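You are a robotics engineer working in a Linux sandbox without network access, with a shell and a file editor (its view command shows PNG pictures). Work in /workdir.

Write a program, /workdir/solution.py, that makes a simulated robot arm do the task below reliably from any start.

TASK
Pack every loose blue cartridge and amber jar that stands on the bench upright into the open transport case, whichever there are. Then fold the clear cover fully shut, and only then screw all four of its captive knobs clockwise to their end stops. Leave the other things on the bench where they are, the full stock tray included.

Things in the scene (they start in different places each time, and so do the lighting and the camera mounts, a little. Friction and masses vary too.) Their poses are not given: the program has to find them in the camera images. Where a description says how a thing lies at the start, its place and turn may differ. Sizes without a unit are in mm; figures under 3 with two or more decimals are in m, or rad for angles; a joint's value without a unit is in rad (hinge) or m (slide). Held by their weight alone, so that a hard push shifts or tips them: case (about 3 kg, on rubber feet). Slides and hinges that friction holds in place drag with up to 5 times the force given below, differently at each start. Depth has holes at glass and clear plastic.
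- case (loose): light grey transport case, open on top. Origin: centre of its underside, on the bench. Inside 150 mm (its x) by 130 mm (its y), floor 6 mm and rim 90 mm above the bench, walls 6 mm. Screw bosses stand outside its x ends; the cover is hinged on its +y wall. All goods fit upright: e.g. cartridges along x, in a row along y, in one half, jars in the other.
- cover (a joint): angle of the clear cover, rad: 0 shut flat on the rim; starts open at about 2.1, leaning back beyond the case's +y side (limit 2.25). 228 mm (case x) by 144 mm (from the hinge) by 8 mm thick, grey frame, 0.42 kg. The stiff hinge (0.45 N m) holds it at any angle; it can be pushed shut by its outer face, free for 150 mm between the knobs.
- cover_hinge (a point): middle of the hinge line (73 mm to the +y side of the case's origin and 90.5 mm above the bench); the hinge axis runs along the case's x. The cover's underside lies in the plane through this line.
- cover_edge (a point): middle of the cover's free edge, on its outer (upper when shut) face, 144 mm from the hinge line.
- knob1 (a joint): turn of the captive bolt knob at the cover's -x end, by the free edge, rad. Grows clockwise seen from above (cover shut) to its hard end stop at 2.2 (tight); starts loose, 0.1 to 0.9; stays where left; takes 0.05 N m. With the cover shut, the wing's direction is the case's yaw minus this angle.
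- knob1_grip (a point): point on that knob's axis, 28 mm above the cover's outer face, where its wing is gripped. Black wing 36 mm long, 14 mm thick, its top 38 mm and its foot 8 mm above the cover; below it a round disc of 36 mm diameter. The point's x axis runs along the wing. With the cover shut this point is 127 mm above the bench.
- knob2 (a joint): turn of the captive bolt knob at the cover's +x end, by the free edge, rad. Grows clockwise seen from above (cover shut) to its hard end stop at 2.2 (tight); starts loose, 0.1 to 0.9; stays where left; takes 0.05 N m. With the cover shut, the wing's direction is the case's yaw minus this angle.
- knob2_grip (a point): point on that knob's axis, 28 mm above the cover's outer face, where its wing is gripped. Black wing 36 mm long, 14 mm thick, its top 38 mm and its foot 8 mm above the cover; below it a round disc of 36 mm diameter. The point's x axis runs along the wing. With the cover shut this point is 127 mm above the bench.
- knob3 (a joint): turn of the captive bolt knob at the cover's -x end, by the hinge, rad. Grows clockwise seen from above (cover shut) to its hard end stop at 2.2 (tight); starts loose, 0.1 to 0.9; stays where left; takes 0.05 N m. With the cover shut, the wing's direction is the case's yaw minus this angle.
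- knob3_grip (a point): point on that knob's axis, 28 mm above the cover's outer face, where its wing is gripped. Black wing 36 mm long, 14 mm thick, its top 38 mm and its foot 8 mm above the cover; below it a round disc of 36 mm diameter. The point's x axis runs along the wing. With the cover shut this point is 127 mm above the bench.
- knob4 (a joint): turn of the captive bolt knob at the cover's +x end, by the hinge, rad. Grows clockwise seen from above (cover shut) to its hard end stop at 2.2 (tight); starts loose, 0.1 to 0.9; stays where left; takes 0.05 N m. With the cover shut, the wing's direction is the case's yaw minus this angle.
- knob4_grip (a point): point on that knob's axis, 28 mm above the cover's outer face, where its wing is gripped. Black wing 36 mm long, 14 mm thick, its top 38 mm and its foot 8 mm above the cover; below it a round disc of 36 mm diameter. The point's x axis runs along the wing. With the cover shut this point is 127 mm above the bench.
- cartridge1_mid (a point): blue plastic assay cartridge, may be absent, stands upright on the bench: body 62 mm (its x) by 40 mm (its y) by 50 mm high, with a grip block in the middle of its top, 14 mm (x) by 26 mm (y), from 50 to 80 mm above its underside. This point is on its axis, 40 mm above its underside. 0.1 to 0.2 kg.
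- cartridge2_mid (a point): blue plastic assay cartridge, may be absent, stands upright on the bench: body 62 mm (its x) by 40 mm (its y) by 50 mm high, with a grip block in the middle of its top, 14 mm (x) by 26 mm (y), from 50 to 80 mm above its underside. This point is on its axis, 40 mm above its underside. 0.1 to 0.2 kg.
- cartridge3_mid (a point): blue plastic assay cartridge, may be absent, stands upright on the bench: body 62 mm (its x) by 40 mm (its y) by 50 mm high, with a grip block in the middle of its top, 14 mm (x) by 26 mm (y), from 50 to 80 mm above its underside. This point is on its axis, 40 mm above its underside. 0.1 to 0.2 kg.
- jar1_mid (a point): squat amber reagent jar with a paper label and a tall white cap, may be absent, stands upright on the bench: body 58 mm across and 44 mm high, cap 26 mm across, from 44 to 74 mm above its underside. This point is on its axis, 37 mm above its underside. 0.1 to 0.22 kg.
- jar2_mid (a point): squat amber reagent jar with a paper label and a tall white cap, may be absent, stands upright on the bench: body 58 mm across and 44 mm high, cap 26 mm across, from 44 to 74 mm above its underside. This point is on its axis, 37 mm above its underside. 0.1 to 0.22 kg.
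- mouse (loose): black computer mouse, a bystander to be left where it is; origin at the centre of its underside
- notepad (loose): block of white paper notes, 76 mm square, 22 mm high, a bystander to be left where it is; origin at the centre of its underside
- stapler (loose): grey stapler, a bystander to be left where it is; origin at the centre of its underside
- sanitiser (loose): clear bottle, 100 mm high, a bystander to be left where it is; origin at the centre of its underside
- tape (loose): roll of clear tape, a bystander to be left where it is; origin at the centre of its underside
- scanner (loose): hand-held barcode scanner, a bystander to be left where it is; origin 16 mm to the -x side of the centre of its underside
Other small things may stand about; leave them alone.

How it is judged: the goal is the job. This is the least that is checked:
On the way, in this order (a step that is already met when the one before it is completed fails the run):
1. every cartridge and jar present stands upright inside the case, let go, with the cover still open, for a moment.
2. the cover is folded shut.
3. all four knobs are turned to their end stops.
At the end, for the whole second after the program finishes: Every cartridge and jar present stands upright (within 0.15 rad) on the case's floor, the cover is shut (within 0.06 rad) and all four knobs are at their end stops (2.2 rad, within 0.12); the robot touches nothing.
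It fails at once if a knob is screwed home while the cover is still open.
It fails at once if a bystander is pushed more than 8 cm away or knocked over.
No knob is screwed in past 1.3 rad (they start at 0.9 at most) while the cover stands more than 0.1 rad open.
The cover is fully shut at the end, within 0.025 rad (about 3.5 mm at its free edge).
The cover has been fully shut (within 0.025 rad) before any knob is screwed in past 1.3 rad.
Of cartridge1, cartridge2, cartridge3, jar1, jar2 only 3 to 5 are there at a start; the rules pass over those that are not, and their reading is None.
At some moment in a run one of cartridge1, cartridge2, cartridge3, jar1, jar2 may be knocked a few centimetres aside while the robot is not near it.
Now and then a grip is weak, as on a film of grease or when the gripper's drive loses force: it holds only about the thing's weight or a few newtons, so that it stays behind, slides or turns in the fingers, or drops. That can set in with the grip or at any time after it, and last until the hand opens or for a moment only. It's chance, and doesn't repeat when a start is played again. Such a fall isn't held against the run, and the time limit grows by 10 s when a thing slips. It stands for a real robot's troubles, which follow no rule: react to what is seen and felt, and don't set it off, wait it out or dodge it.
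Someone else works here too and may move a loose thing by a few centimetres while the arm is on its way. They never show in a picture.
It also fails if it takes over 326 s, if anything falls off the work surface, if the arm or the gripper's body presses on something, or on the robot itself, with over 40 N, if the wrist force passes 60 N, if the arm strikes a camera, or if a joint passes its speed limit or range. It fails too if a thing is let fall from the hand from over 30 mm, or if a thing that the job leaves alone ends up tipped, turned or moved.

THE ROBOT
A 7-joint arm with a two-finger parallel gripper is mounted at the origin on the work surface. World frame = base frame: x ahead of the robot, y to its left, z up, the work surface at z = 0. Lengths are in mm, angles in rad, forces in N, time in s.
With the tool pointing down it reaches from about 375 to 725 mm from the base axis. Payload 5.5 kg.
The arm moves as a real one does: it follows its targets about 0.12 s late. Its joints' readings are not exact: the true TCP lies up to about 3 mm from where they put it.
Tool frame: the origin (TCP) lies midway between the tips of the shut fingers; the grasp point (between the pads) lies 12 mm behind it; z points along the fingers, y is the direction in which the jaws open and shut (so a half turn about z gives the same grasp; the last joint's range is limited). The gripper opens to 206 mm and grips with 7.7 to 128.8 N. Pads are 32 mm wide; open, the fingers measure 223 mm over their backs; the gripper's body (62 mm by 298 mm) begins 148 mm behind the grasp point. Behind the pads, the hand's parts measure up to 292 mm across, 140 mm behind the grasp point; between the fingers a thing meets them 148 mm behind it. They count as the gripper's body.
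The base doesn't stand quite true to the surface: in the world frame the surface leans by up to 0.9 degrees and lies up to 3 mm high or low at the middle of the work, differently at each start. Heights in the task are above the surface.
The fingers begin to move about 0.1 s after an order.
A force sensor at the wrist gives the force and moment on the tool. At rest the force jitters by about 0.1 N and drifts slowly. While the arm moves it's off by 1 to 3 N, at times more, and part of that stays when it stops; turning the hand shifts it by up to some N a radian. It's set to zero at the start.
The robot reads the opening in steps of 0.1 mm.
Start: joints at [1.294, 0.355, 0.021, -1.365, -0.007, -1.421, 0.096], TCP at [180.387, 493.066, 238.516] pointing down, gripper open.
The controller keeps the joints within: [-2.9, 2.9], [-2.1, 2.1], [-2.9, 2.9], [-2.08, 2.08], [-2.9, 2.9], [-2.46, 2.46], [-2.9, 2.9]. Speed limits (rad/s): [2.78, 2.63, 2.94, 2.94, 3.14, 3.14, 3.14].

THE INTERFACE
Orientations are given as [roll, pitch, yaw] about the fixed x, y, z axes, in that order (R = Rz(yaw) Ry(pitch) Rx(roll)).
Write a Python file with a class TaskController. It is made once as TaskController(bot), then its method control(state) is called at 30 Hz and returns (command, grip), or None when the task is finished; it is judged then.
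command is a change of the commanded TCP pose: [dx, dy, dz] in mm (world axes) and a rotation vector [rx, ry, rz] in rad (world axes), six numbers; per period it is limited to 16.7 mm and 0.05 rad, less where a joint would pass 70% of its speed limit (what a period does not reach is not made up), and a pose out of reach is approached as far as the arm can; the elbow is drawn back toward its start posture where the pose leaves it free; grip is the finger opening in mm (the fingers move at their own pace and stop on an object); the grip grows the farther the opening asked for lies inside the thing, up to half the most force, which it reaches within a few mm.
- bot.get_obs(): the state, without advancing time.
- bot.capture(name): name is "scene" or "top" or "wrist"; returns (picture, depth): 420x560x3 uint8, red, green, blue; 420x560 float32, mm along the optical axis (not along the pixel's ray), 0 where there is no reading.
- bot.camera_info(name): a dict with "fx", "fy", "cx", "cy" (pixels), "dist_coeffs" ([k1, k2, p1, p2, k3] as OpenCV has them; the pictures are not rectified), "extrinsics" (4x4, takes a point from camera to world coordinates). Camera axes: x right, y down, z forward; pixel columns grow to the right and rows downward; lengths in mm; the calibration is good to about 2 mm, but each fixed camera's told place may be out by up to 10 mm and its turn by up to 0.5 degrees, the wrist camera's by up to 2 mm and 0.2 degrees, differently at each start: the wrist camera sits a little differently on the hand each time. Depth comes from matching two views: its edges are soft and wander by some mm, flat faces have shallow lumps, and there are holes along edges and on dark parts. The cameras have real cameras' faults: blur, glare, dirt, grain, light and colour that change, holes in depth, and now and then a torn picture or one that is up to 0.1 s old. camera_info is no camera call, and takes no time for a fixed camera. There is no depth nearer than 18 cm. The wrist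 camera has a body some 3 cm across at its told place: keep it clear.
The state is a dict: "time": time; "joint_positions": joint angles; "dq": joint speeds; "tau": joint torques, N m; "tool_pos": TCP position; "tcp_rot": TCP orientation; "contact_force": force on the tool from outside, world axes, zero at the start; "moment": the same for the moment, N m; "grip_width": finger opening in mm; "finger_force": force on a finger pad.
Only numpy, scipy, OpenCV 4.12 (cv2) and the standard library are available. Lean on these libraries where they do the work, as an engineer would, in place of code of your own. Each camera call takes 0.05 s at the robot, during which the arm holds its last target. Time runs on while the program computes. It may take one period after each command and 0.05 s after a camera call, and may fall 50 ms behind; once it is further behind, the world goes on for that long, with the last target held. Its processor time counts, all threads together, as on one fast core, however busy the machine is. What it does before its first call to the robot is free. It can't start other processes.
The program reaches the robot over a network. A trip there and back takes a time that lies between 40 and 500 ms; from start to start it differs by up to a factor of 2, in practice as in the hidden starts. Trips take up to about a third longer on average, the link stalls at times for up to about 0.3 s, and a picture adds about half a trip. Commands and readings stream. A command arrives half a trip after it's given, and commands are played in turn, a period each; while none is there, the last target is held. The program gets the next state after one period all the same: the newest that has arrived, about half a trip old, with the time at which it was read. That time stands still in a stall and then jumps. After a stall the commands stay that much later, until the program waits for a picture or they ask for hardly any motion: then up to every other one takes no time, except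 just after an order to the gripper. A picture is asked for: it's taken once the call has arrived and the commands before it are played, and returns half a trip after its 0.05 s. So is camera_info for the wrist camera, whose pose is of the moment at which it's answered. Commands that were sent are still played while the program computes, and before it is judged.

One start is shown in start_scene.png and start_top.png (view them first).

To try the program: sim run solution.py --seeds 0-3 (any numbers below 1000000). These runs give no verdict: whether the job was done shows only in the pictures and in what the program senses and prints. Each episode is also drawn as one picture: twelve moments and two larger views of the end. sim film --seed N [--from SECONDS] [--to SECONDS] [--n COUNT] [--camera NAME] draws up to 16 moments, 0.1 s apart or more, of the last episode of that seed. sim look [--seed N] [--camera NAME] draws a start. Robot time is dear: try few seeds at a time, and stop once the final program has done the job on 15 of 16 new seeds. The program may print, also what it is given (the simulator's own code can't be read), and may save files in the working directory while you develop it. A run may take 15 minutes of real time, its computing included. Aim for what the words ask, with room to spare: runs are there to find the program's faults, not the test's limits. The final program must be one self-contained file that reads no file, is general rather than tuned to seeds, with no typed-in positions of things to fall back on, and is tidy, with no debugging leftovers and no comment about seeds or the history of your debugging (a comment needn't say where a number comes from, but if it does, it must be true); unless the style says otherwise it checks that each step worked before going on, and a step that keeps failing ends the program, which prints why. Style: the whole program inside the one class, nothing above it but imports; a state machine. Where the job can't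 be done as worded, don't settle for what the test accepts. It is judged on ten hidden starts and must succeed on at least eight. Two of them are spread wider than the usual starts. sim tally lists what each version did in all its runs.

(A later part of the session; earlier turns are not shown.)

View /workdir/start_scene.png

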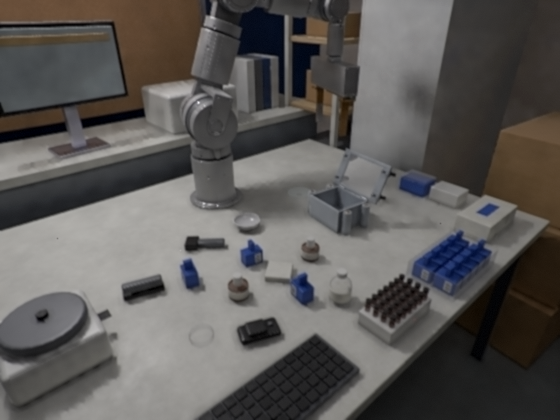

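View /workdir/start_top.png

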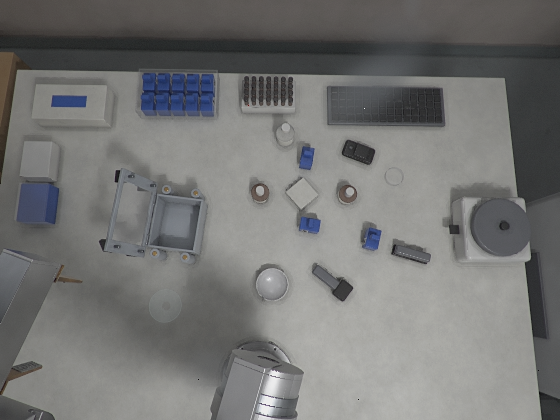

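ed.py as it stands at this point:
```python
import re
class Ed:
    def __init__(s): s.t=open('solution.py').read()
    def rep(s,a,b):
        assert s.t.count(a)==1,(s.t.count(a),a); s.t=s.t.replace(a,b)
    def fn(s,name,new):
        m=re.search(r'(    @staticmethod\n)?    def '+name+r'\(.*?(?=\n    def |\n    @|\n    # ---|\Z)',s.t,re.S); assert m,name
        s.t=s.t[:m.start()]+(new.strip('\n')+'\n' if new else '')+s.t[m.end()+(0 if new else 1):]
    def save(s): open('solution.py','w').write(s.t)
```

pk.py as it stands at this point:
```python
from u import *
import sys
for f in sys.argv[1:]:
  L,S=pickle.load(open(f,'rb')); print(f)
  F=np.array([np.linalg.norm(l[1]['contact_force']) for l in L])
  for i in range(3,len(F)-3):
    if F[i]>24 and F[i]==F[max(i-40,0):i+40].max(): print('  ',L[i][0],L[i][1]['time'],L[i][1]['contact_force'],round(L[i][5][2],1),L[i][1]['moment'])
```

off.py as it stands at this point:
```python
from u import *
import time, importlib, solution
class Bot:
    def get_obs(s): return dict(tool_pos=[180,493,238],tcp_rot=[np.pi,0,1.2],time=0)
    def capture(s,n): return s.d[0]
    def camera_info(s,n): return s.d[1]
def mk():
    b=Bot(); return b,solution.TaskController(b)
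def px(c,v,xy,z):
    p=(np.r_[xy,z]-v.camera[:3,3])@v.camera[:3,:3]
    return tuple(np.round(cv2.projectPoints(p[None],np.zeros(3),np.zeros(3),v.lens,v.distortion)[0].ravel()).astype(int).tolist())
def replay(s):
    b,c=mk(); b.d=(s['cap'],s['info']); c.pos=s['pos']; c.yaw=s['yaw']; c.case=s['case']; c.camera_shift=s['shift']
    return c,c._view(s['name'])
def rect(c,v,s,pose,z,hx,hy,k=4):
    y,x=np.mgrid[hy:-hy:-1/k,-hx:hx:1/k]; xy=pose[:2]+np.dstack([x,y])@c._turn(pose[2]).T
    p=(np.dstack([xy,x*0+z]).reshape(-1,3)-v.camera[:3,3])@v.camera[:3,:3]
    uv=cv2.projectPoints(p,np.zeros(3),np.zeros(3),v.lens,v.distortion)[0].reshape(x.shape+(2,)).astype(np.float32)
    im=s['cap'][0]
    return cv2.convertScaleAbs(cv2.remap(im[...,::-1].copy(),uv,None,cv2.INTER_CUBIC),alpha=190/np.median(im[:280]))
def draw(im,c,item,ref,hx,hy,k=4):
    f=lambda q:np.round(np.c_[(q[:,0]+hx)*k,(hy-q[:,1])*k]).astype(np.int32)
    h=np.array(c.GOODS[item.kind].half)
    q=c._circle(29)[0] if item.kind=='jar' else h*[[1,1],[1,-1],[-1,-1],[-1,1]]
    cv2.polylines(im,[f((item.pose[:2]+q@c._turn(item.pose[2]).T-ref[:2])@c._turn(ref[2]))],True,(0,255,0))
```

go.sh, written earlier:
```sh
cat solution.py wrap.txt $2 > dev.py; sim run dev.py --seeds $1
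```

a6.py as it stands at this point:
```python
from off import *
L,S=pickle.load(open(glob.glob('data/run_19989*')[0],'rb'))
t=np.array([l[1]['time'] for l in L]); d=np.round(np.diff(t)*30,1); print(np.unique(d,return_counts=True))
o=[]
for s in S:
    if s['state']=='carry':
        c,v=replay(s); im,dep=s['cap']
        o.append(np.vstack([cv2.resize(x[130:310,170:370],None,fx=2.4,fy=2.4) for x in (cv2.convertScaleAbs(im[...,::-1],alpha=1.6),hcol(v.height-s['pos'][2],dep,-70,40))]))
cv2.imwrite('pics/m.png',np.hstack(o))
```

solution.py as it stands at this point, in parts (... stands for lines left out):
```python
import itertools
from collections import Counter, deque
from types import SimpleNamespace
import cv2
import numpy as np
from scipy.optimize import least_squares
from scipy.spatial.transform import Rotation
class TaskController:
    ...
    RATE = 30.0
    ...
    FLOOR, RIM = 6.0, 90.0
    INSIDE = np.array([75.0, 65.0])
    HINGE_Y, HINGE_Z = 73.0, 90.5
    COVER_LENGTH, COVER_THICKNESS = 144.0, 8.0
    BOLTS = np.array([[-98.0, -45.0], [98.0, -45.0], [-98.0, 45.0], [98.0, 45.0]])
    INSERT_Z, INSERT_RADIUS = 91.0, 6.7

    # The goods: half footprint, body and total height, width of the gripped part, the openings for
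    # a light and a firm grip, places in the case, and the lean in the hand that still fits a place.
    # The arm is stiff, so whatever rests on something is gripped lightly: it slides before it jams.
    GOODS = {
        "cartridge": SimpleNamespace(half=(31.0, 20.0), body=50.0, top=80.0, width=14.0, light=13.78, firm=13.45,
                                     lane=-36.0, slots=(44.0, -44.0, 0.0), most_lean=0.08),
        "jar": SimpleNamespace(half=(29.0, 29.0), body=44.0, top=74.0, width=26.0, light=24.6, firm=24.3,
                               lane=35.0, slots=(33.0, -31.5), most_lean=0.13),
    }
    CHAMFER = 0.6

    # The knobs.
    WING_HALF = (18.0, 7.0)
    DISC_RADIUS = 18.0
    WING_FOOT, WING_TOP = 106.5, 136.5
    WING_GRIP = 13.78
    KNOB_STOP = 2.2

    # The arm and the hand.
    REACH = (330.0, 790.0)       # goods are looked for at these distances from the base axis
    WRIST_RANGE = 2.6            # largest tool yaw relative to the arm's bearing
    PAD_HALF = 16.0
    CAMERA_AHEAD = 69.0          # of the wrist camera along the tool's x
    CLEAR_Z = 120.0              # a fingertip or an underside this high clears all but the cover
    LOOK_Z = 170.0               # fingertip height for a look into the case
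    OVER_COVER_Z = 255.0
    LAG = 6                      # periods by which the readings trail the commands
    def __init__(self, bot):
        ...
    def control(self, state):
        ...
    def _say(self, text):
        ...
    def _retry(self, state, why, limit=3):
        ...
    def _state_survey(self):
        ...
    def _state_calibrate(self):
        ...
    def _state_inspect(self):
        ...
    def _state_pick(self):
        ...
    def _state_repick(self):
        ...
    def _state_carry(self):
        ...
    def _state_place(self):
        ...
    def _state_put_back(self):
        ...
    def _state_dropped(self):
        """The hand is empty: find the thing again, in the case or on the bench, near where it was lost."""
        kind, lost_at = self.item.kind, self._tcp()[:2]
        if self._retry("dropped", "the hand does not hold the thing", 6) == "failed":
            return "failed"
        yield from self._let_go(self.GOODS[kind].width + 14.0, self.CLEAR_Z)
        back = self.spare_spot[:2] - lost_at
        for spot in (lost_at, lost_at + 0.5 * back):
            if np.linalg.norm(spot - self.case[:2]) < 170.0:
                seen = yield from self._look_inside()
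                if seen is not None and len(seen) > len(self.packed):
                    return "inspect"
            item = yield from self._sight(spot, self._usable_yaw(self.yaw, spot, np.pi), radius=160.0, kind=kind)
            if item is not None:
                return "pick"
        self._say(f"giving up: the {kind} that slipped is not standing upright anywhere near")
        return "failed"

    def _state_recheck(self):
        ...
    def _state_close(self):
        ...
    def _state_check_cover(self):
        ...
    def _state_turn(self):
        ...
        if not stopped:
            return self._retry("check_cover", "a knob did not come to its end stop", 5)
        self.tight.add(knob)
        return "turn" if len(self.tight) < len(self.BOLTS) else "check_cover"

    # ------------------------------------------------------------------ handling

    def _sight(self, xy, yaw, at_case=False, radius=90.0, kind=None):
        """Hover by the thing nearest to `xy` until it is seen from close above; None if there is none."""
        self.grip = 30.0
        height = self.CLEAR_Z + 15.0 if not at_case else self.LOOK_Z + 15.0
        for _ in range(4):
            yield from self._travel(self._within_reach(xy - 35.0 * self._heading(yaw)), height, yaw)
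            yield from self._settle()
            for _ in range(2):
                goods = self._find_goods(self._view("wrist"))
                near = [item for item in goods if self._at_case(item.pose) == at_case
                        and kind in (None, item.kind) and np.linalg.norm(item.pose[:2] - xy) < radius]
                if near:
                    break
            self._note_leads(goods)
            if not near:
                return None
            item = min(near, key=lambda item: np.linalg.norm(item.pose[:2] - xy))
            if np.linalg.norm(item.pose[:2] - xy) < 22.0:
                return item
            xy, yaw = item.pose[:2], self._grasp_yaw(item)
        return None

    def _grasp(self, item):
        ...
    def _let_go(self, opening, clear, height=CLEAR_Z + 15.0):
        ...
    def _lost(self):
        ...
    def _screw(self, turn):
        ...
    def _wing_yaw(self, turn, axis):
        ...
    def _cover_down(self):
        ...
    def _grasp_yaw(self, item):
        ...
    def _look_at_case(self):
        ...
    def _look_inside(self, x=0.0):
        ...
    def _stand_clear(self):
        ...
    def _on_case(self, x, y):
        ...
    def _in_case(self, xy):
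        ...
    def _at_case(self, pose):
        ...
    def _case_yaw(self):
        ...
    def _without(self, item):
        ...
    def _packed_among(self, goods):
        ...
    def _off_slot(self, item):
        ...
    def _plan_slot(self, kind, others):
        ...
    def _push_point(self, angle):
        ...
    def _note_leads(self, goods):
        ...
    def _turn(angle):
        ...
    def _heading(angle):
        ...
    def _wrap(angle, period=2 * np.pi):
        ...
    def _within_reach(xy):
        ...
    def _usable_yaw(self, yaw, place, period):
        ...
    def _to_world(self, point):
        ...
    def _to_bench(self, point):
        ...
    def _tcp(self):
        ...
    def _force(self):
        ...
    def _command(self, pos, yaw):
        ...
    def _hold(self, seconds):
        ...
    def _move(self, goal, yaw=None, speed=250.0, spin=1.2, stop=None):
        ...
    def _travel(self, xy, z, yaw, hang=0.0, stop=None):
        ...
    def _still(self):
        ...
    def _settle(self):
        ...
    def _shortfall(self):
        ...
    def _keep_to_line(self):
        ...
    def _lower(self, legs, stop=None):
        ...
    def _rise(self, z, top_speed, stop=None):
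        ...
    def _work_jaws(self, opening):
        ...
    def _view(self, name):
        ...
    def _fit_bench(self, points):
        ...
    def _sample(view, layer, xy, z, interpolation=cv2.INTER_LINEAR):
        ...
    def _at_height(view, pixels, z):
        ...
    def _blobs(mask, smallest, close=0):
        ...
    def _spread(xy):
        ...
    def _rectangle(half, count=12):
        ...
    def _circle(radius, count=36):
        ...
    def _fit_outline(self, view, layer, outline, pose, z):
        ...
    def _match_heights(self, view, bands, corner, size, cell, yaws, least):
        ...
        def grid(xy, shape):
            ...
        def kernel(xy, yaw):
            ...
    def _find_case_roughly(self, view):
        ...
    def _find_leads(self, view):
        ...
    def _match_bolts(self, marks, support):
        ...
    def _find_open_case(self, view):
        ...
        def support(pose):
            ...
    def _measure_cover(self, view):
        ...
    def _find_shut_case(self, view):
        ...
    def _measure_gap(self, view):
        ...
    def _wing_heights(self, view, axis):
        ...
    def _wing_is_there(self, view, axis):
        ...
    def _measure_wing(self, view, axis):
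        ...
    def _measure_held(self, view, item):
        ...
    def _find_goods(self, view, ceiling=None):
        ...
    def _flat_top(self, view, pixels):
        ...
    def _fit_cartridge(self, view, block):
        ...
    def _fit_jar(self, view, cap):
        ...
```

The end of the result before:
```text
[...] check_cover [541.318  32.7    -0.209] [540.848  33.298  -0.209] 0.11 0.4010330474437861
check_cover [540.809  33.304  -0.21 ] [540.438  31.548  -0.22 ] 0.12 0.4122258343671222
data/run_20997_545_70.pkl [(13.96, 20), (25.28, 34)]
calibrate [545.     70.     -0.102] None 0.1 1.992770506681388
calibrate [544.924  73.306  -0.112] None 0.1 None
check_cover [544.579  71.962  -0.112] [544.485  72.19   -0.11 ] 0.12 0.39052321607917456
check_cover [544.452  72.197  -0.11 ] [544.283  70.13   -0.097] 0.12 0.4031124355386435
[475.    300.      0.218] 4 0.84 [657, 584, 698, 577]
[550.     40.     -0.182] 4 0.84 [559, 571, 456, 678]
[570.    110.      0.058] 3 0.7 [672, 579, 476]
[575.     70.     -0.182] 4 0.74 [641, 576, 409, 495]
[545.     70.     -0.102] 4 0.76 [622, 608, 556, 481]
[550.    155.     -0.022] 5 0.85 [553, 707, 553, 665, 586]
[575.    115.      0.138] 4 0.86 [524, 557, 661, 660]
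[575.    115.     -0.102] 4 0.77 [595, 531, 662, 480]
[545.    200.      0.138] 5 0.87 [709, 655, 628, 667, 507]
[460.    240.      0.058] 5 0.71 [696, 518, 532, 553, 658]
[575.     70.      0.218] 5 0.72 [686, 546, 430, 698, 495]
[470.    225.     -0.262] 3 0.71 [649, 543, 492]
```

```bash
cd /workdir; cat > e5.py <<'E'
from ed import Ed
e=Ed()
e.rep("light=13.78, firm=13.45","light=13.7, firm=13.4")
e.rep("light=24.6, firm=24.3","light=25.05, firm=24.6")
e.rep("WING_GRIP = 13.78","WING_GRIP = 13.74")
e.rep('''        back = self.spare_spot[:2] - lost_at
        for spot in (lost_at, lost_at + 0.5 * back):''','''        known = list(self.leads)

        def is_it(item):
            return item.kind == kind and all(np.linalg.norm(item.pose[:2] - xy) > 25.0 for xy in known)

        for spot in (lost_at, (lost_at + self.spare_spot[:2]) / 2):''')
e.rep("radius=160.0, kind=kind)","radius=160.0, wanted=is_it)")
e.rep("radius=90.0, kind=None):","radius=90.0, wanted=bool):")
e.rep("and kind in (None, item.kind) and","and wanted(item) and")
e.save()
E
python3 e5.py; rm data/run_19989* ; time sh go.sh 6-11
```

```text
seed 6: ran (194.99 s, 2.22 s of it while the program computed)
  peaks (forces smoothed over 0.04 s; joint_speed as a share of its limit): {'wrist_N': 44.98, 'joint_speed': 0.4}; upsets: ['cartridge1 knocked at 21.8 s']
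  printed:
    0.0 calibrate;    shift [ 0.07 -0.64 -0.12] [ 0.38 -5.52]
    8.7 inspect;    packed [] case [551.16 148.56  -0.07] cov 2.19
    12.7 pick; 20.6 carry; 22.9 place; 31.2 inspect;    packed [('c', [-35.0, 42.3], 0.01, 6.4, 0.77)] case [550.69 148.73  -0.07] cov 2.19
    32.7 pick; 40.6 carry; 42.3 place; 51.1 inspect;    packed [('c', [-35.1, 42.3], 0.01, 6.4, 0.75), ('j', [35.0, 32.5], 0, 6.5, 0.94)] case [550.65 148.73  -0.07] cov 2.19
    52.3 pick; 62.9 carry; 65.6 place; 74.5 inspect;    packed [('c', [-34.9, 42.1], 0.02, 6.2, 0.71), ('c', [-34.6, -43.2], 0.01, 6.0, 0.69), ('j', [34.9, 32.5], 0, 6.6, 0.97)] case [550.62 148.83  -0.07] cov 2.19
    76.2 pick; 85.8 carry; 89.1 place; 97.7 inspect;    packed [('c', [-34.9, 42.5], 0.01, 6.4, 0.75), ('c', [-34.9, -43.2], -0.01, 5.8, 0.6), ('j', [35.2, 32.5], 0, 6.5, 0.94), ('j', [35.3, -31.9], 0, 6.5, 0.92)] case [550.59 148.65  -0.07] cov 2.19
    98.8 pick; 109.8 carry; 113.9 place; 122.7 inspect;    packed [('c', [-34.6, 42.8], 0.03, 6.3, 0.71), ('c', [-34.3, 0.5], 0.0, 6.3, 0.77), ('c', [-35.0, -42.5], -0.03, 5.9, 0.38), ('j', [35.2, 32.7], 0, 6.7, 0.83), ('j', [35.3, -31.9], 0, 6.5, 0.78)] case [550.62 148.89  -0.07] cov 2.19
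    123.9 recheck; 126.6 inspect;    packed [('c', [-34.8, 42.5], 0.03, 6.3, 0.71), ('c', [-34.0, 0.8], -0.0, 6.1, 0.79), ('c', [-35.2, -42.6], -0.02, 5.8, 0.5), ('j', [35.3, 32.4], 0, 6.6, 0.86), ('j', [35.5, -31.9], 0, 6.4, 0.78)] case [550.67 148.66  -0.07] cov 2.19
    129.7 close; 144.4 check_cover;    wings [0.58 0.57 0.36 0.61] gap -0.0008 [550.57 148.86  -0.06]
    145.6 turn; 191.2 check_cover; [193.0 s] done: 5 things packed, cover shut, all knobs at their stops
       wings [2.22 2.17 2.22 2.19] gap -0.0004 [550.52 149.12  -0.07]
    193.0 done; 
     peaks {'calibrate': 6, 'inspect': 5, 'pick': 20, 'carry': 7, 'place': 48, 'recheck': 3, 'close': 21, 'check_cover': 4, 'turn': 24, 'done': 1} ff [22, 33] Mz 0.54 q7 2.25
     data/run_21424_550_155.pkl
seed 7: ran (157.27 s, 2.19 s of it while the program computed)
  peaks (forces smoothed over 0.04 s; joint_speed as a share of its limit): {'wrist_N': 22.11, 'joint_speed': 0.4}; upsets: ['cartridge3 knocked at 34.6 s']
  printed:
    0.0 calibrate;    shift [ 0.43 -0.43 -0.09] [-0.65 -0.68]
    9.3 inspect;    packed [] case [574.61 113.18  -0.14] cov 2.02
    13.5 pick; 22.8 carry; 25.5 place; 33.7 inspect;    packed [('c', [-42.0, 31.9], -0.08, 6.0, 1.0)] case [574.25 113.31  -0.14] cov 2.02
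    35.1 pick; 43.1 carry; 45.8 place; 54.8 inspect;    packed [('c', [-42.0, 31.9], -0.08, 5.7, 1.0), ('c', [-35.2, -44.3], -0.0, 5.8, 0.94)] case [574.12 113.55  -0.14] cov 2.02
    56.5 pick; 65.4 carry; 68.0 place; 76.6 inspect;    packed [('c', [-42.0, 31.8], -0.07, 5.8, 1.0), ('c', [-35.2, -44.4], -0.01, 5.8, 0.94), ('j', [36.1, 29.1], 0, 6.1, 0.78)] case [574.39 113.37  -0.14] cov 2.02
    77.8 pick; 81.6 inspect;    packed [('c', [-41.9, 31.8], -0.08, 5.9, 1.0), ('c', [-35.2, -44.3], -0.0, 6.0, 0.94), ('j', [36.0, 29.0], 0, 6.0, 0.83)] case [574.36 113.38  -0.14] cov 2.02
    84.9 recheck; 87.7 inspect;    packed [('c', [-42.1, 31.8], -0.07, 5.8, 1.0), ('c', [-35.3, -44.2], -0.01, 5.8, 0.94), ('j', [35.9, 29.0], 0, 6.0, 0.78)] case [574.27 113.33  -0.14] cov 2.02
    90.7 close; 105.3 check_cover;    wings [0.77 0.09 0.76 0.73] gap 0.0002 [573.91 113.81  -0.14]
    106.4 turn; 151.0 check_cover; [155.3 s] done: 3 things packed, cover shut, all knobs at their stops
       wings [2.25 2.17 2.27 2.18] gap -0.0005 [574.1  112.52  -0.14]
    155.3 done; 
     peaks {'calibrate': 4, 'inspect': 4, 'pick': 23, 'carry': 4, 'place': 20, 'recheck': 3, 'close': 20, 'check_cover': 4, 'turn': 22, 'done': 0} ff [22, 33] Mz 0.56 q7 2.51
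     data/run_21363_575_115.pkl
seed 8: ran (186.65 s, 2.05 s of it while the program computed)
  peaks (forces smoothed over 0.04 s; joint_speed as a share of its limit): {'wrist_N': 23.12, 'joint_speed': 0.39}; upsets: ['jar2 knocked at 17.2 s', 'cartridge1 was moved 16 mm at 35.8 s']
  printed:
    0.0 calibrate;    shift [ 0.27 -0.81 -0.14] [-2.7  -6.07]
    10.2 inspect;    packed [] case [573.15 107.93   0.14] cov 2.16
    14.2 pick; 22.8 carry; 25.1 place; 32.9 inspect;    packed [('c', [-35.1, 42.4], 0.01, 6.3, 0.62)] case [572.63 108.58   0.14] cov 2.16
    34.2 pick; 45.5 carry; 48.5 place; 56.9 inspect;    packed [('c', [-34.8, 42.7], -0.01, 6.3, 0.6), ('c', [-34.7, -42.7], 0.03, 6.2, 0.65)] case [572.23 108.3    0.14] cov 2.17
    58.2 pick; 67.1 carry; 70.3 place; 79.3 inspect;    packed [('c', [-35.2, 42.4], -0.0, 6.4, 0.62), ('c', [-34.8, -42.6], 0.01, 6.2, 0.54), ('j', [35.0, 32.9], 0, 6.5, 0.64)] case [572.38 108.04   0.14] cov 2.16
    80.5 pick; 89.2 carry; 92.9 place; 101.2 inspect;    packed [('c', [-34.4, 42.8], -0.01, 6.4, 0.6), ('c', [-34.9, -42.7], 0.01, 6.0, 0.48), ('j', [35.0, 33.0], 0, 6.5, 0.67), ('j', [35.6, -32.2], 0, 6.7, 0.67)] case [572.07 107.99   0.14] cov 2.16
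    102.2 pick; 105.9 inspect;    packed [('c', [-35.1, 42.2], 0.0, 6.2, 0.62), ('c', [-34.8, -42.9], -0.0, 6.3, 0.58), ('j', [35.2, 32.7], 0, 6.5, 0.67), ('j', [35.8, -32.2], 0, 6.6, 0.61)] case [572.62 108.19   0.14] cov 2.16
    109.5 recheck; 112.5 inspect;    packed [('c', [-35.5, 42.6], 0.02, 6.4, 0.52), ('c', [-34.7, -42.7], 0.02, 6.1, 0.58), ('j', [35.2, 32.8], 0, 6.5, 0.67), ('j', [35.7, -32.2], 0, 6.8, 0.56)] case [572.62 108.11   0.14] cov 2.16
    115.4 close; 130.3 check_cover;    wings [0.37 0.46 0.38 0.16] gap 0.0006 [572.2  106.92   0.13]
    131.4 turn; 180.4 check_cover; [184.8 s] done: 4 things packed, cover shut, all knobs at their stops
       wings [2.21 2.22 2.22 2.15] gap 0.0014 [573.41 106.19   0.13]
    184.8 done; 
     peaks {'calibrate': 8, 'inspect': 7, 'pick': 23, 'carry': 4, 'place': 18, 'recheck': 5, 'close': 19, 'check_cover': 7, 'turn': 21, 'done': 2} ff [22, 33] Mz 0.64 q7 2.42
     data/run_21412_575_115.pkl
seed 9: stopped at 263.20 s: the program stopped with an error, or used up its computing time (263.2 s, 1.9 s of it while the program computed)
  peaks (forces smoothed over 0.04 s; joint_speed as a share of its limit): {'wrist_N': 33.72, 'joint_speed': 0.39}; upsets: ['cartridge1 was moved 22 mm at 14.8 s', 'jar2 knocked at 43.2 s']
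  printed:
    Traceback (most recent call last):
      File "/workdir/dev.py", line 1135, in control
        pickle.dump((s.log,s.shots),open(fn,'wb')); return None
        ~~~~~~~~~~~^^^^^^^^^^^^^^^^^^^^^^^^^^^^^^^
    OSError: [Errno 27] File too large
    0.0 calibrate;    shift [-0.99  0.28  0.04] [-11.6  -10.31]
    9.4 inspect;    packed [] case [535.08 190.45   0.13] cov 2.12
    13.3 pick; 21.5 carry; 23.6 place; 31.1 inspect;    packed [('j', [35.8, 32.0], 0, 6.8, 0.75)] case [534.55 190.55   0.13] cov 2.12
    32.3 pick; 40.4 carry; 43.3 place; 51.8 inspect;    packed [('c', [-35.2, 41.5], -0.02, 6.3, 0.6), ('j', [35.7, 32.1], 0, 6.8, 0.72)] case [534.34 191.76   0.14] cov 2.13
    53.4 pick; 62.6 carry; 65.3 place; 74.7 inspect;    packed [('c', [-35.0, 41.5], -0.0, 6.3, 0.52), ('c', [-36.0, -42.4], -0.02, 6.3, 0.77), ('j', [35.8, 32.3], 0, 6.8, 0.81)] case [534.47 190.09   0.13] cov 2.13
    76.0 pick; 87.0 carry; 90.4 place; 98.7 inspect;    packed [('c', [-34.7, 41.4], -0.03, 6.5, 0.48), ('c', [-35.9, -42.6], -0.02, 6.3, 0.92), ('j', [35.9, 32.3], 0, 6.8, 0.69), ('j', [35.4, -31.5], 0, 6.6, 0.78)] case [534.54 190.44   0.13] cov 2.12
    100.1 pick; [103.9 s] a thing in the case is in the way; trying again
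    103.9 repick; 114.9 carry; 118.1 place; 127.5 inspect;    packed [('c', [-35.6, 40.1], -0.03, 6.4, 0.58), ('c', [-36.0, -42.9], -0.02, 6.4, 0.77), ('j', [35.7, 32.2], 0, 6.9, 0.78), ('j', [35.3, -31.5], 0, 6.6, 0.92)] case [534.29 192.01   0.14] cov 2.12
    129.0 pick; [132.8 s] a thing in the case is in the way; trying again
    132.8 repick; 143.9 carry; 144.9 place; 153.8 inspect;    packed [('c', [-35.1, 41.9], -0.03, 6.4, 0.48), ('c', [-36.0, -42.8], -0.01, 6.3, 0.88), ('j', [35.8, 32.3], 0, 6.7, 0.72), ('j', [35.4, -31.4], 0, 6.7, 0.83)] case [534.37 191.61   0.14] cov 2.12
    155.5 pick; 166.4 carry; 170.2 place; 178.5 inspect;    packed [('c', [-35.0, 42.0], -0.05, 6.4, 0.38), ('c', [-34.3, 2.0], 0.01, 6.5, 0.9), ('c', [-35.9, -42.7], -0.01, 6.2, 0.73), ('j', [35.9, 32.3], 0, 6.7, 0.72), ('j', [35.4, -31.5], 0, 6.6, 0.86)] case [533.69 190.53   0.14] cov 2.12
    179.8 recheck; [182.7 s] something is still on the bench; trying again
    182.7 pick; 188.2 inspect;    packed [('c', [-35.0, 43.0], 0.01, 6.3, 0.33), ('c', [-34.4, 2.1], 0.0, 6.5, 0.83), ('c', [-36.0, -42.6], -0.02, 6.1, 0.79), ('j', [35.8, 32.3], 0, 6.8, 0.67), ('j', [35.5, -31.6], 0, 6.6, 0.86)] case [534.68 190.51   0.14] cov 2.12
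    191.8 recheck; 195.2 inspect;    packed [('c', [-35.0, 42.8], 0.01, 6.5, 0.44), ('c', [-34.6, 2.0], 0.0, 6.4, 0.77), ('c', [-36.0, -42.6], -0.02, 6.3, 0.75), ('j', [35.7, 32.3], 0, 6.8, 0.69), ('j', [35.4, -31.6], 0, 6.7, 0.81)] case [534.45 190.77   0.14] cov 2.12
    198.2 close; 212.1 check_cover;    wings [0.8  0.77 0.8  0.12] gap 0.0001 [533.93 190.19   0.14]
    213.2 turn; 261.1 check_cover; [263.0 s] done: 5 things packed, cover shut, all knobs at their stops
       wings [2.21 2.22 2.24 2.15] gap -0.0006 [533.78 190.27   0.13]
    263.0 done; 
     peaks {'calibrate': 4, 'inspect': 4, 'pick': 24, 'carry': 5, 'place': 35, 'repick': 4, 'recheck': 4, 'close': 19, 'check_cover': 4, 'turn': 24, 'done': 1} ff [17, 22, 33] Mz 0.82 q7 2.55
     data/run_21547_545_200.pkl
seed 10: ran (248.71 s, 2.79 s of it while the program computed)
  peaks (forces smoothed over 0.04 s; joint_speed as a share of its limit): {'wrist_N': 29.98, 'joint_speed': 0.43}; upsets: ['cartridge3 knocked at 31.1 s']
  printed:
    0.0 calibrate;    shift [ 1.59 -1.25 -0.21] [-2.96 -1.62]
    9.0 inspect;    packed [] case [455.65 237.34   0.02] cov 1.99
    12.9 pick; 20.1 carry; 22.6 place; 30.2 inspect;    packed [('c', [17.4, 31.4], 0.07, 6.5, 0.92)] case [455.36 237.35   0.02] cov 1.99
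    31.5 pick; 40.3 carry; 43.1 place; 51.2 inspect;    packed [('c', [17.4, 31.3], 0.07, 6.5, 0.92), ('j', [35.9, -31.7], 0, 7.0, 0.86)] case [455.19 237.29   0.02] cov 1.99
    52.6 pick; [ 56.1 s] a thing in the case is in the way; trying again
    56.1 repick; 67.4 carry; 68.8 place; 78.0 inspect;    packed [('c', [-35.3, 41.4], -0.02, 6.6, 0.48), ('j', [35.8, -31.8], 0, 7.1, 0.72)] case [455.36 237.36   0.02] cov 1.99
    79.2 pick; 88.1 carry; 92.2 place; 100.4 inspect;    packed [('c', [-35.7, 41.9], 0.0, 6.4, 0.56), ('j', [35.5, 30.9], 0, 6.9, 0.67), ('j', [35.9, -31.8], 0, 7.0, 0.67)] case [454.85 237.12   0.02] cov 1.99
    101.6 pick; 112.3 carry; 116.1 place; 124.7 inspect;    packed [('c', [-36.0, 41.7], -0.02, 6.4, 0.52), ('c', [-34.6, -41.4], -0.01, 6.6, 0.79), ('j', [35.5, 30.9], 0, 6.8, 0.72), ('j', [35.9, -31.8], 0, 7.0, 0.64)] case [455.26 236.86   0.02] cov 1.99
    126.0 pick; [129.9 s] a thing in the case is in the way; trying again
    129.9 repick; 141.1 carry; 142.2 place; 150.8 inspect;    packed [('c', [-35.0, 41.7], -0.02, 6.4, 0.5), ('c', [-34.7, -43.6], -0.01, 6.6, 0.77), ('j', [35.5, 30.9], 0, 6.7, 0.72), ('j', [36.0, -31.8], 0, 7.0, 0.69)] case [455.26 236.77   0.02] cov 1.99
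    152.2 pick; 162.2 carry; 166.6 place; 175.2 inspect;    packed [('c', [-36.3, 41.5], -0.06, 6.6, 0.35), ('c', [-34.5, -0.7], -0.0, 6.3, 0.94), ('c', [-34.4, -43.7], -0.01, 6.7, 0.69), ('j', [35.6, 30.9], 0, 6.8, 0.64), ('j', [35.9, -31.9], 0, 7.0, 0.69)] case [454.68 238.89   0.02] cov 1.99
    176.6 recheck; 179.4 inspect;    packed [('c', [-35.2, 41.8], -0.07, 6.4, 0.42), ('c', [-34.7, -0.5], -0.0, 6.2, 0.92), ('c', [-34.5, -44.0], -0.01, 6.4, 0.71), ('j', [35.6, 31.0], 0, 6.7, 0.75), ('j', [36.0, -31.8], 0, 6.9, 0.78)] case [455.16 237.23   0.02] cov 1.99
    182.5 close; 195.4 check_cover;    wings [0.32 0.31 0.49 0.62] gap 0.0002 [454.53 237.47   0.02]
    197.2 turn; 244.7 check_cover; [246.6 s] done: 5 things packed, cover shut, all knobs at their stops
       wings [2.22 2.21 2.22 2.17] gap 0.0006 [454.84 237.54   0.02]
    246.6 done; 
     peaks {'calibrate': 4, 'inspect': 4, 'pick': 26, 'carry': 5, 'place': 31, 'repick': 13, 'recheck': 4, 'close': 20, 'check_cover': 3, 'turn': 27, 'done': 1} ff [22, 33] Mz 0.69 q7 2.39
     data/run_21747_460_240.pkl
seed 11: ran (155.3 s, 1.82 s of it while the program computed)
  peaks (forces smoothed over 0.04 s; joint_speed as a share of its limit): {'wrist_N': 29.43, 'joint_speed': 0.45}; upsets: ['jar2 knocked at 31.1 s']
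  printed:
    0.0 calibrate;    shift [-1.2  -1.82 -0.31] [12.78  3.45]
    7.6 inspect;    packed [] case [484.4  226.17  -0.24] cov 1.98
    11.6 pick; 19.6 carry; 22.5 place; 30.2 inspect;    packed [('j', [45.4, 35.5], 0, 6.0, 0.86)] case [484.49 225.55  -0.24] cov 1.98
    31.5 pick; 41.4 carry; 45.1 place; 55.1 inspect;    packed [('c', [-34.9, 42.8], 0.0, 5.7, 0.83), ('j', [45.4, 35.5], 0, 6.1, 0.83)] case [483.61 225.9   -0.24] cov 1.98
    56.3 pick; 67.0 carry; 71.2 place; 79.9 inspect;    packed [('c', [-34.8, 42.8], 0.0, 5.8, 0.71), ('c', [-33.8, -41.5], -0.02, 6.0, 0.62), ('j', [45.6, 35.5], 0, 6.1, 0.89)] case [483.87 226.29  -0.24] cov 1.98
    81.6 recheck; 84.6 inspect;    packed [('c', [-34.9, 42.8], -0.0, 5.8, 0.69), ('c', [-33.8, -41.7], -0.02, 5.9, 0.83), ('j', [45.3, 35.4], 0, 6.0, 0.92)] case [484.53 226.33  -0.24] cov 1.98
    87.5 close; 101.7 check_cover;    wings [0.86 0.16 0.28 0.84] gap -0.0 [483.41 227.13  -0.25]
    103.3 turn; 151.0 check_cover; [153.2 s] done: 3 things packed, cover shut, all knobs at their stops
       wings [2.22 2.24 2.24 2.18] gap -0.0003 [484.02 227.06  -0.24]
    153.2 done; 
     peaks {'calibrate': 4, 'inspect': 3, 'pick': 7, 'carry': 4, 'place': 22, 'recheck': 3, 'close': 24, 'check_cover': 3, 'turn': 30, 'done': 1} ff [16, 17, 19, 22, 33] Mz 0.8 q7 2.36
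     data/run_21661_470_225.pkl
seed 6 drawn, picture: /workdir/pics/film_25_6.png
seed 7 drawn, picture: /workdir/pics/film_25_7.png
seed 8 drawn, picture: /workdir/pics/film_25_8.png
seed 9 drawn, picture: /workdir/pics/film_25_9.png
seed 10 drawn, picture: /workdir/pics/film_25_10.png
seed 11 drawn, picture: /workdir/pics/film_25_11.png
6 run

real	10m20.949s
user	0m0.037s
sys	0m0.015s
```

```bash
cd /workdir; rm data/run_21547*; python3 pk.py data/run_21424* data/run_21747*; cat > a12.py <<'E'
from off import *
o=[]
for f in sorted(glob.glob('data/run_21*')):
  L,S=pickle.load(open(f,'rb')); print(f)
  for i in range(len(L)-1):
    if L[i][0]=='place' and L[i][4]<14 and L[i+1][4]>20:
        l=L[i];c=l[6];R=np.array([[np.cos(c[2]),-np.sin(c[2])],[np.sin(c[2]),np.cos(c[2])]])
        print('   release',round(l[1]['time'],1),(l[2][:2]-c[:2])@R,(l[5][:2]-c[:2])@R,l[1]['contact_force'][:2]@R)
  for s in S:
    if s['state'] in('carry','inspect'):
      c,v=replay(s); c.case=c._find_open_case(v); G=[g for g in c._find_goods(v,110) if g.kind=='cartridge' and c._at_case(g.pose)]
      if G: print(round(s['t']),s['state'],c._in_case(v.camera[:2,3]).round(0),[(c._in_case(g.pose[:2]).round(1).tolist(),c._in_case(g.rough).round(1).tolist()) for g in G])
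      if '21747' in f and s['t']>99 and len(o)<6:
        im=rect(c,v,s,c.case,56,85,80)
        for g in G: draw(im,c,g,c.case,85,80)
        cv2.rectangle(im,(40,60),(640,580),(0,0,255)); o.append(im)
cv2.imwrite('pics/m.png',np.vstack([np.hstack(o[i:i+3]) for i in range(0,len(o),3)]))
E
python3 a12.py
```

View /workdir/pics/m.png

```text
data/run_21424_550_155.pkl
   place 72.65 [-7.547  7.466 46.86 ] 59.5 [2.152 2.313 0.036]
data/run_21747_460_240.pkl
   place 76.1167 [-2.831 -0.614 23.935] 58.2 [-0.071  0.699 -0.058]
   place 149.1167 [-5.027  6.437 29.578] 66.4 [2.246 1.595 0.154]
   pick 161.05 [-4.6    4.761 25.18 ] 54.1 [ 1.417  1.369 -0.002]
   place 173.4667 [-4.021 -0.215 24.172] 60.3 [ 0.091  1.301 -0.021]
   turn 207.575 [-5.752 -5.507 25.765] 113.7 [-1.508  1.723  0.427]
data/run_21363_575_115.pkl
   release 31.8 [-36.     43.213] [-35.712  43.381] [-1.644  0.722]
   release 52.9 [-36.    -44.187] [-35.717 -45.053] [-1.526  1.695]
35 inspect [10. -1.] [([-42.0, 31.9], [-42.0, 32.0])]
46 carry [-25.  30.] [([-42.2, 31.9], [-42.9, 31.9])]
56 inspect [9. 1.] [([-42.0, 31.9], [-42.0, 31.8]), ([-35.2, -44.3], [-36.1, -44.2])]
68 carry [45. 79.] [([-42.0, 32.5], [-41.8, 33.6])]
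78 inspect [11. -2.] [([-42.0, 31.8], [-42.0, 31.7]), ([-35.2, -44.4], [-35.7, -44.0])]
85 inspect [11. -1.] [([-41.9, 31.8], [-41.8, 31.7]), ([-35.2, -44.3], [-35.7, -44.7])]
91 inspect [10.  0.] [([-42.1, 31.8], [-42.1, 31.8]), ([-35.3, -44.2], [-36.1, -44.4])]
data/run_21412_575_115.pkl
   release 31.2 [-36.     43.831] [-35.307  43.874] [ 1.222 -1.149]
   release 55.0 [-36.   -43.15] [-35.437 -44.8  ] [2.957 3.752]
34 inspect [10. -1.] [([-35.1, 42.4], [-35.0, 43.5])]
48 carry [-25.  31.] [([-35.6, 43.3], [-36.1, 44.2])]
58 inspect [10.  0.] [([-34.8, 42.7], [-35.3, 43.8]), ([-34.7, -42.7], [-35.8, -44.1])]
70 carry [46. 77.] [([-35.9, 43.8], [-34.8, 44.3])]
80 inspect [10. -0.] [([-35.2, 42.4], [-35.2, 43.6]), ([-34.8, -42.6], [-35.8, -44.6])]
93 carry [46. 37.] [([-36.1, 43.3], [-34.9, 43.9]), ([-40.4, -40.8], [-35.4, -37.9])]
102 inspect [ 9. -2.] [([-34.4, 42.8], [-35.3, 43.6]), ([-34.9, -42.7], [-35.7, -44.5])]
109 inspect [10. -1.] [([-35.1, 42.2], [-35.1, 43.6]), ([-34.8, -42.9], [-35.6, -44.4])]
115 inspect [10.  0.] [([-35.5, 42.6], [-35.1, 43.7]), ([-34.7, -42.7], [-35.7, -43.7])]
data/run_21424_550_155.pkl
   release 29.4 [-36.     43.769] [-35.901  43.876] [-3.21   1.886]
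   release 72.4 [-36.    -44.499] [-35.501 -45.018] [-2.316  5.965]
   release 120.8 [-36.   -0.8] [-35.229  -0.436] [-1.59   1.856]
33 inspect [ 9. -1.] [([-35.0, 42.3], [-35.4, 42.2])]
52 inspect [10. -1.] [([-35.1, 42.3], [-35.5, 42.3])]
66 carry [-25.  30.] [([-35.4, 43.0], [-35.5, 43.2])]
76 inspect [9. 1.] [([-34.9, 42.1], [-35.3, 42.6]), ([-34.6, -43.2], [-34.9, -43.9])]
89 carry [46. 37.] [([-35.2, 42.3], [-35.1, 42.9]), ([-37.4, -38.8], [-34.2, -37.5])]
99 inspect [ 9. -1.] [([-34.9, 42.5], [-35.6, 42.5]), ([-34.9, -43.2], [-34.9, -44.1])]
114 carry [-25.  68.] [([-35.4, 43.5], [-35.6, 44.3])]
124 inspect [10. -1.] [([-34.6, 42.8], [-35.3, 42.6]), ([-34.3, 0.5], [-34.7, 1.2]), ([-35.0, -42.5], [-34.7, -44.5])]
130 inspect [9. 0.] [([-34.8, 42.5], [-35.2, 42.8]), ([-34.0, 0.8], [-35.1, 1.2]), ([-35.2, -42.6], [-34.9, -43.8])]
data/run_21661_470_225.pkl
   release 53.1 [-36.     43.367] [-36.047  43.289] [ 0.672 -0.211]
   release 78.0 [-36.   -44.87] [-35.041 -44.143] [ 0.836 -0.002]
56 inspect [8. 1.] [([-34.9, 42.8], [-35.1, 42.9])]
71 carry [-26.  31.] [([-35.2, 43.6], [-36.1, 44.8])]
82 inspect [8. 2.] [([-34.8, 42.8], [-34.9, 42.9]), ([-33.8, -41.5], [-34.3, -42.6])]
88 inspect [8. 1.] [([-34.9, 42.8], [-35.3, 43.0]), ([-33.8, -41.7], [-34.2, -41.9])]
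data/run_21747_460_240.pkl
   release 28.4 [-36.     43.896] [-35.583  44.172] [0.58  0.893]
   release 76.0 [-36.     43.616] [-35.913  43.619] [-1.475 -0.11 ]
   release 122.8 [-36.    -44.743] [-35.127 -44.274] [-1.062  1.71 ]
   release 149.0 [-36.    -44.652] [-34.964 -44.985] [-2.919  5.324]
   release 173.3 [-36.      0.333] [-35.658   0.543] [-0.539  1.074]
31 inspect [11. -0.] [([17.4, 31.4], [17.2, 32.0])]
43 carry [47. 41.] [([17.7, 31.8], [17.1, 31.2])]
53 inspect [11.  0.] [([17.4, 31.3], [17.2, 31.6])]
79 inspect [11. -0.] [([-35.3, 41.4], [-36.0, 44.2])]
92 carry [48. 79.] [([-35.6, 43.6], [-34.7, 44.0])]
102 inspect [11. -0.] [([-35.7, 41.9], [-35.8, 43.3])]
116 carry [-24.  30.] [([-36.1, 43.9], [-36.7, 43.1])]
126 inspect [11.  1.] [([-36.0, 41.7], [-35.7, 43.5]), ([-34.6, -41.4], [-34.5, -41.7])]
142 carry [-25.  32.] [([-35.9, 43.3], [-36.8, 42.8])]
152 inspect [11.  1.] [([-35.0, 41.7], [-36.1, 43.7]), ([-34.7, -43.6], [-35.0, -44.5])]
167 carry [-23.  67.] [([-36.2, 44.1], [-36.3, 43.8])]
177 inspect [12. -0.] [([-36.3, 41.5], [-35.7, 43.9]), ([-34.5, -0.7], [-35.0, -0.1]), ([-34.4, -43.7], [-34.4, -44.0])]
183 inspect [11.  2.] [([-35.2, 41.8], [-35.5, 43.6]), ([-34.7, -0.5], [-34.8, -1.1]), ([-34.5, -44.0], [-34.6, -44.2])]
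```

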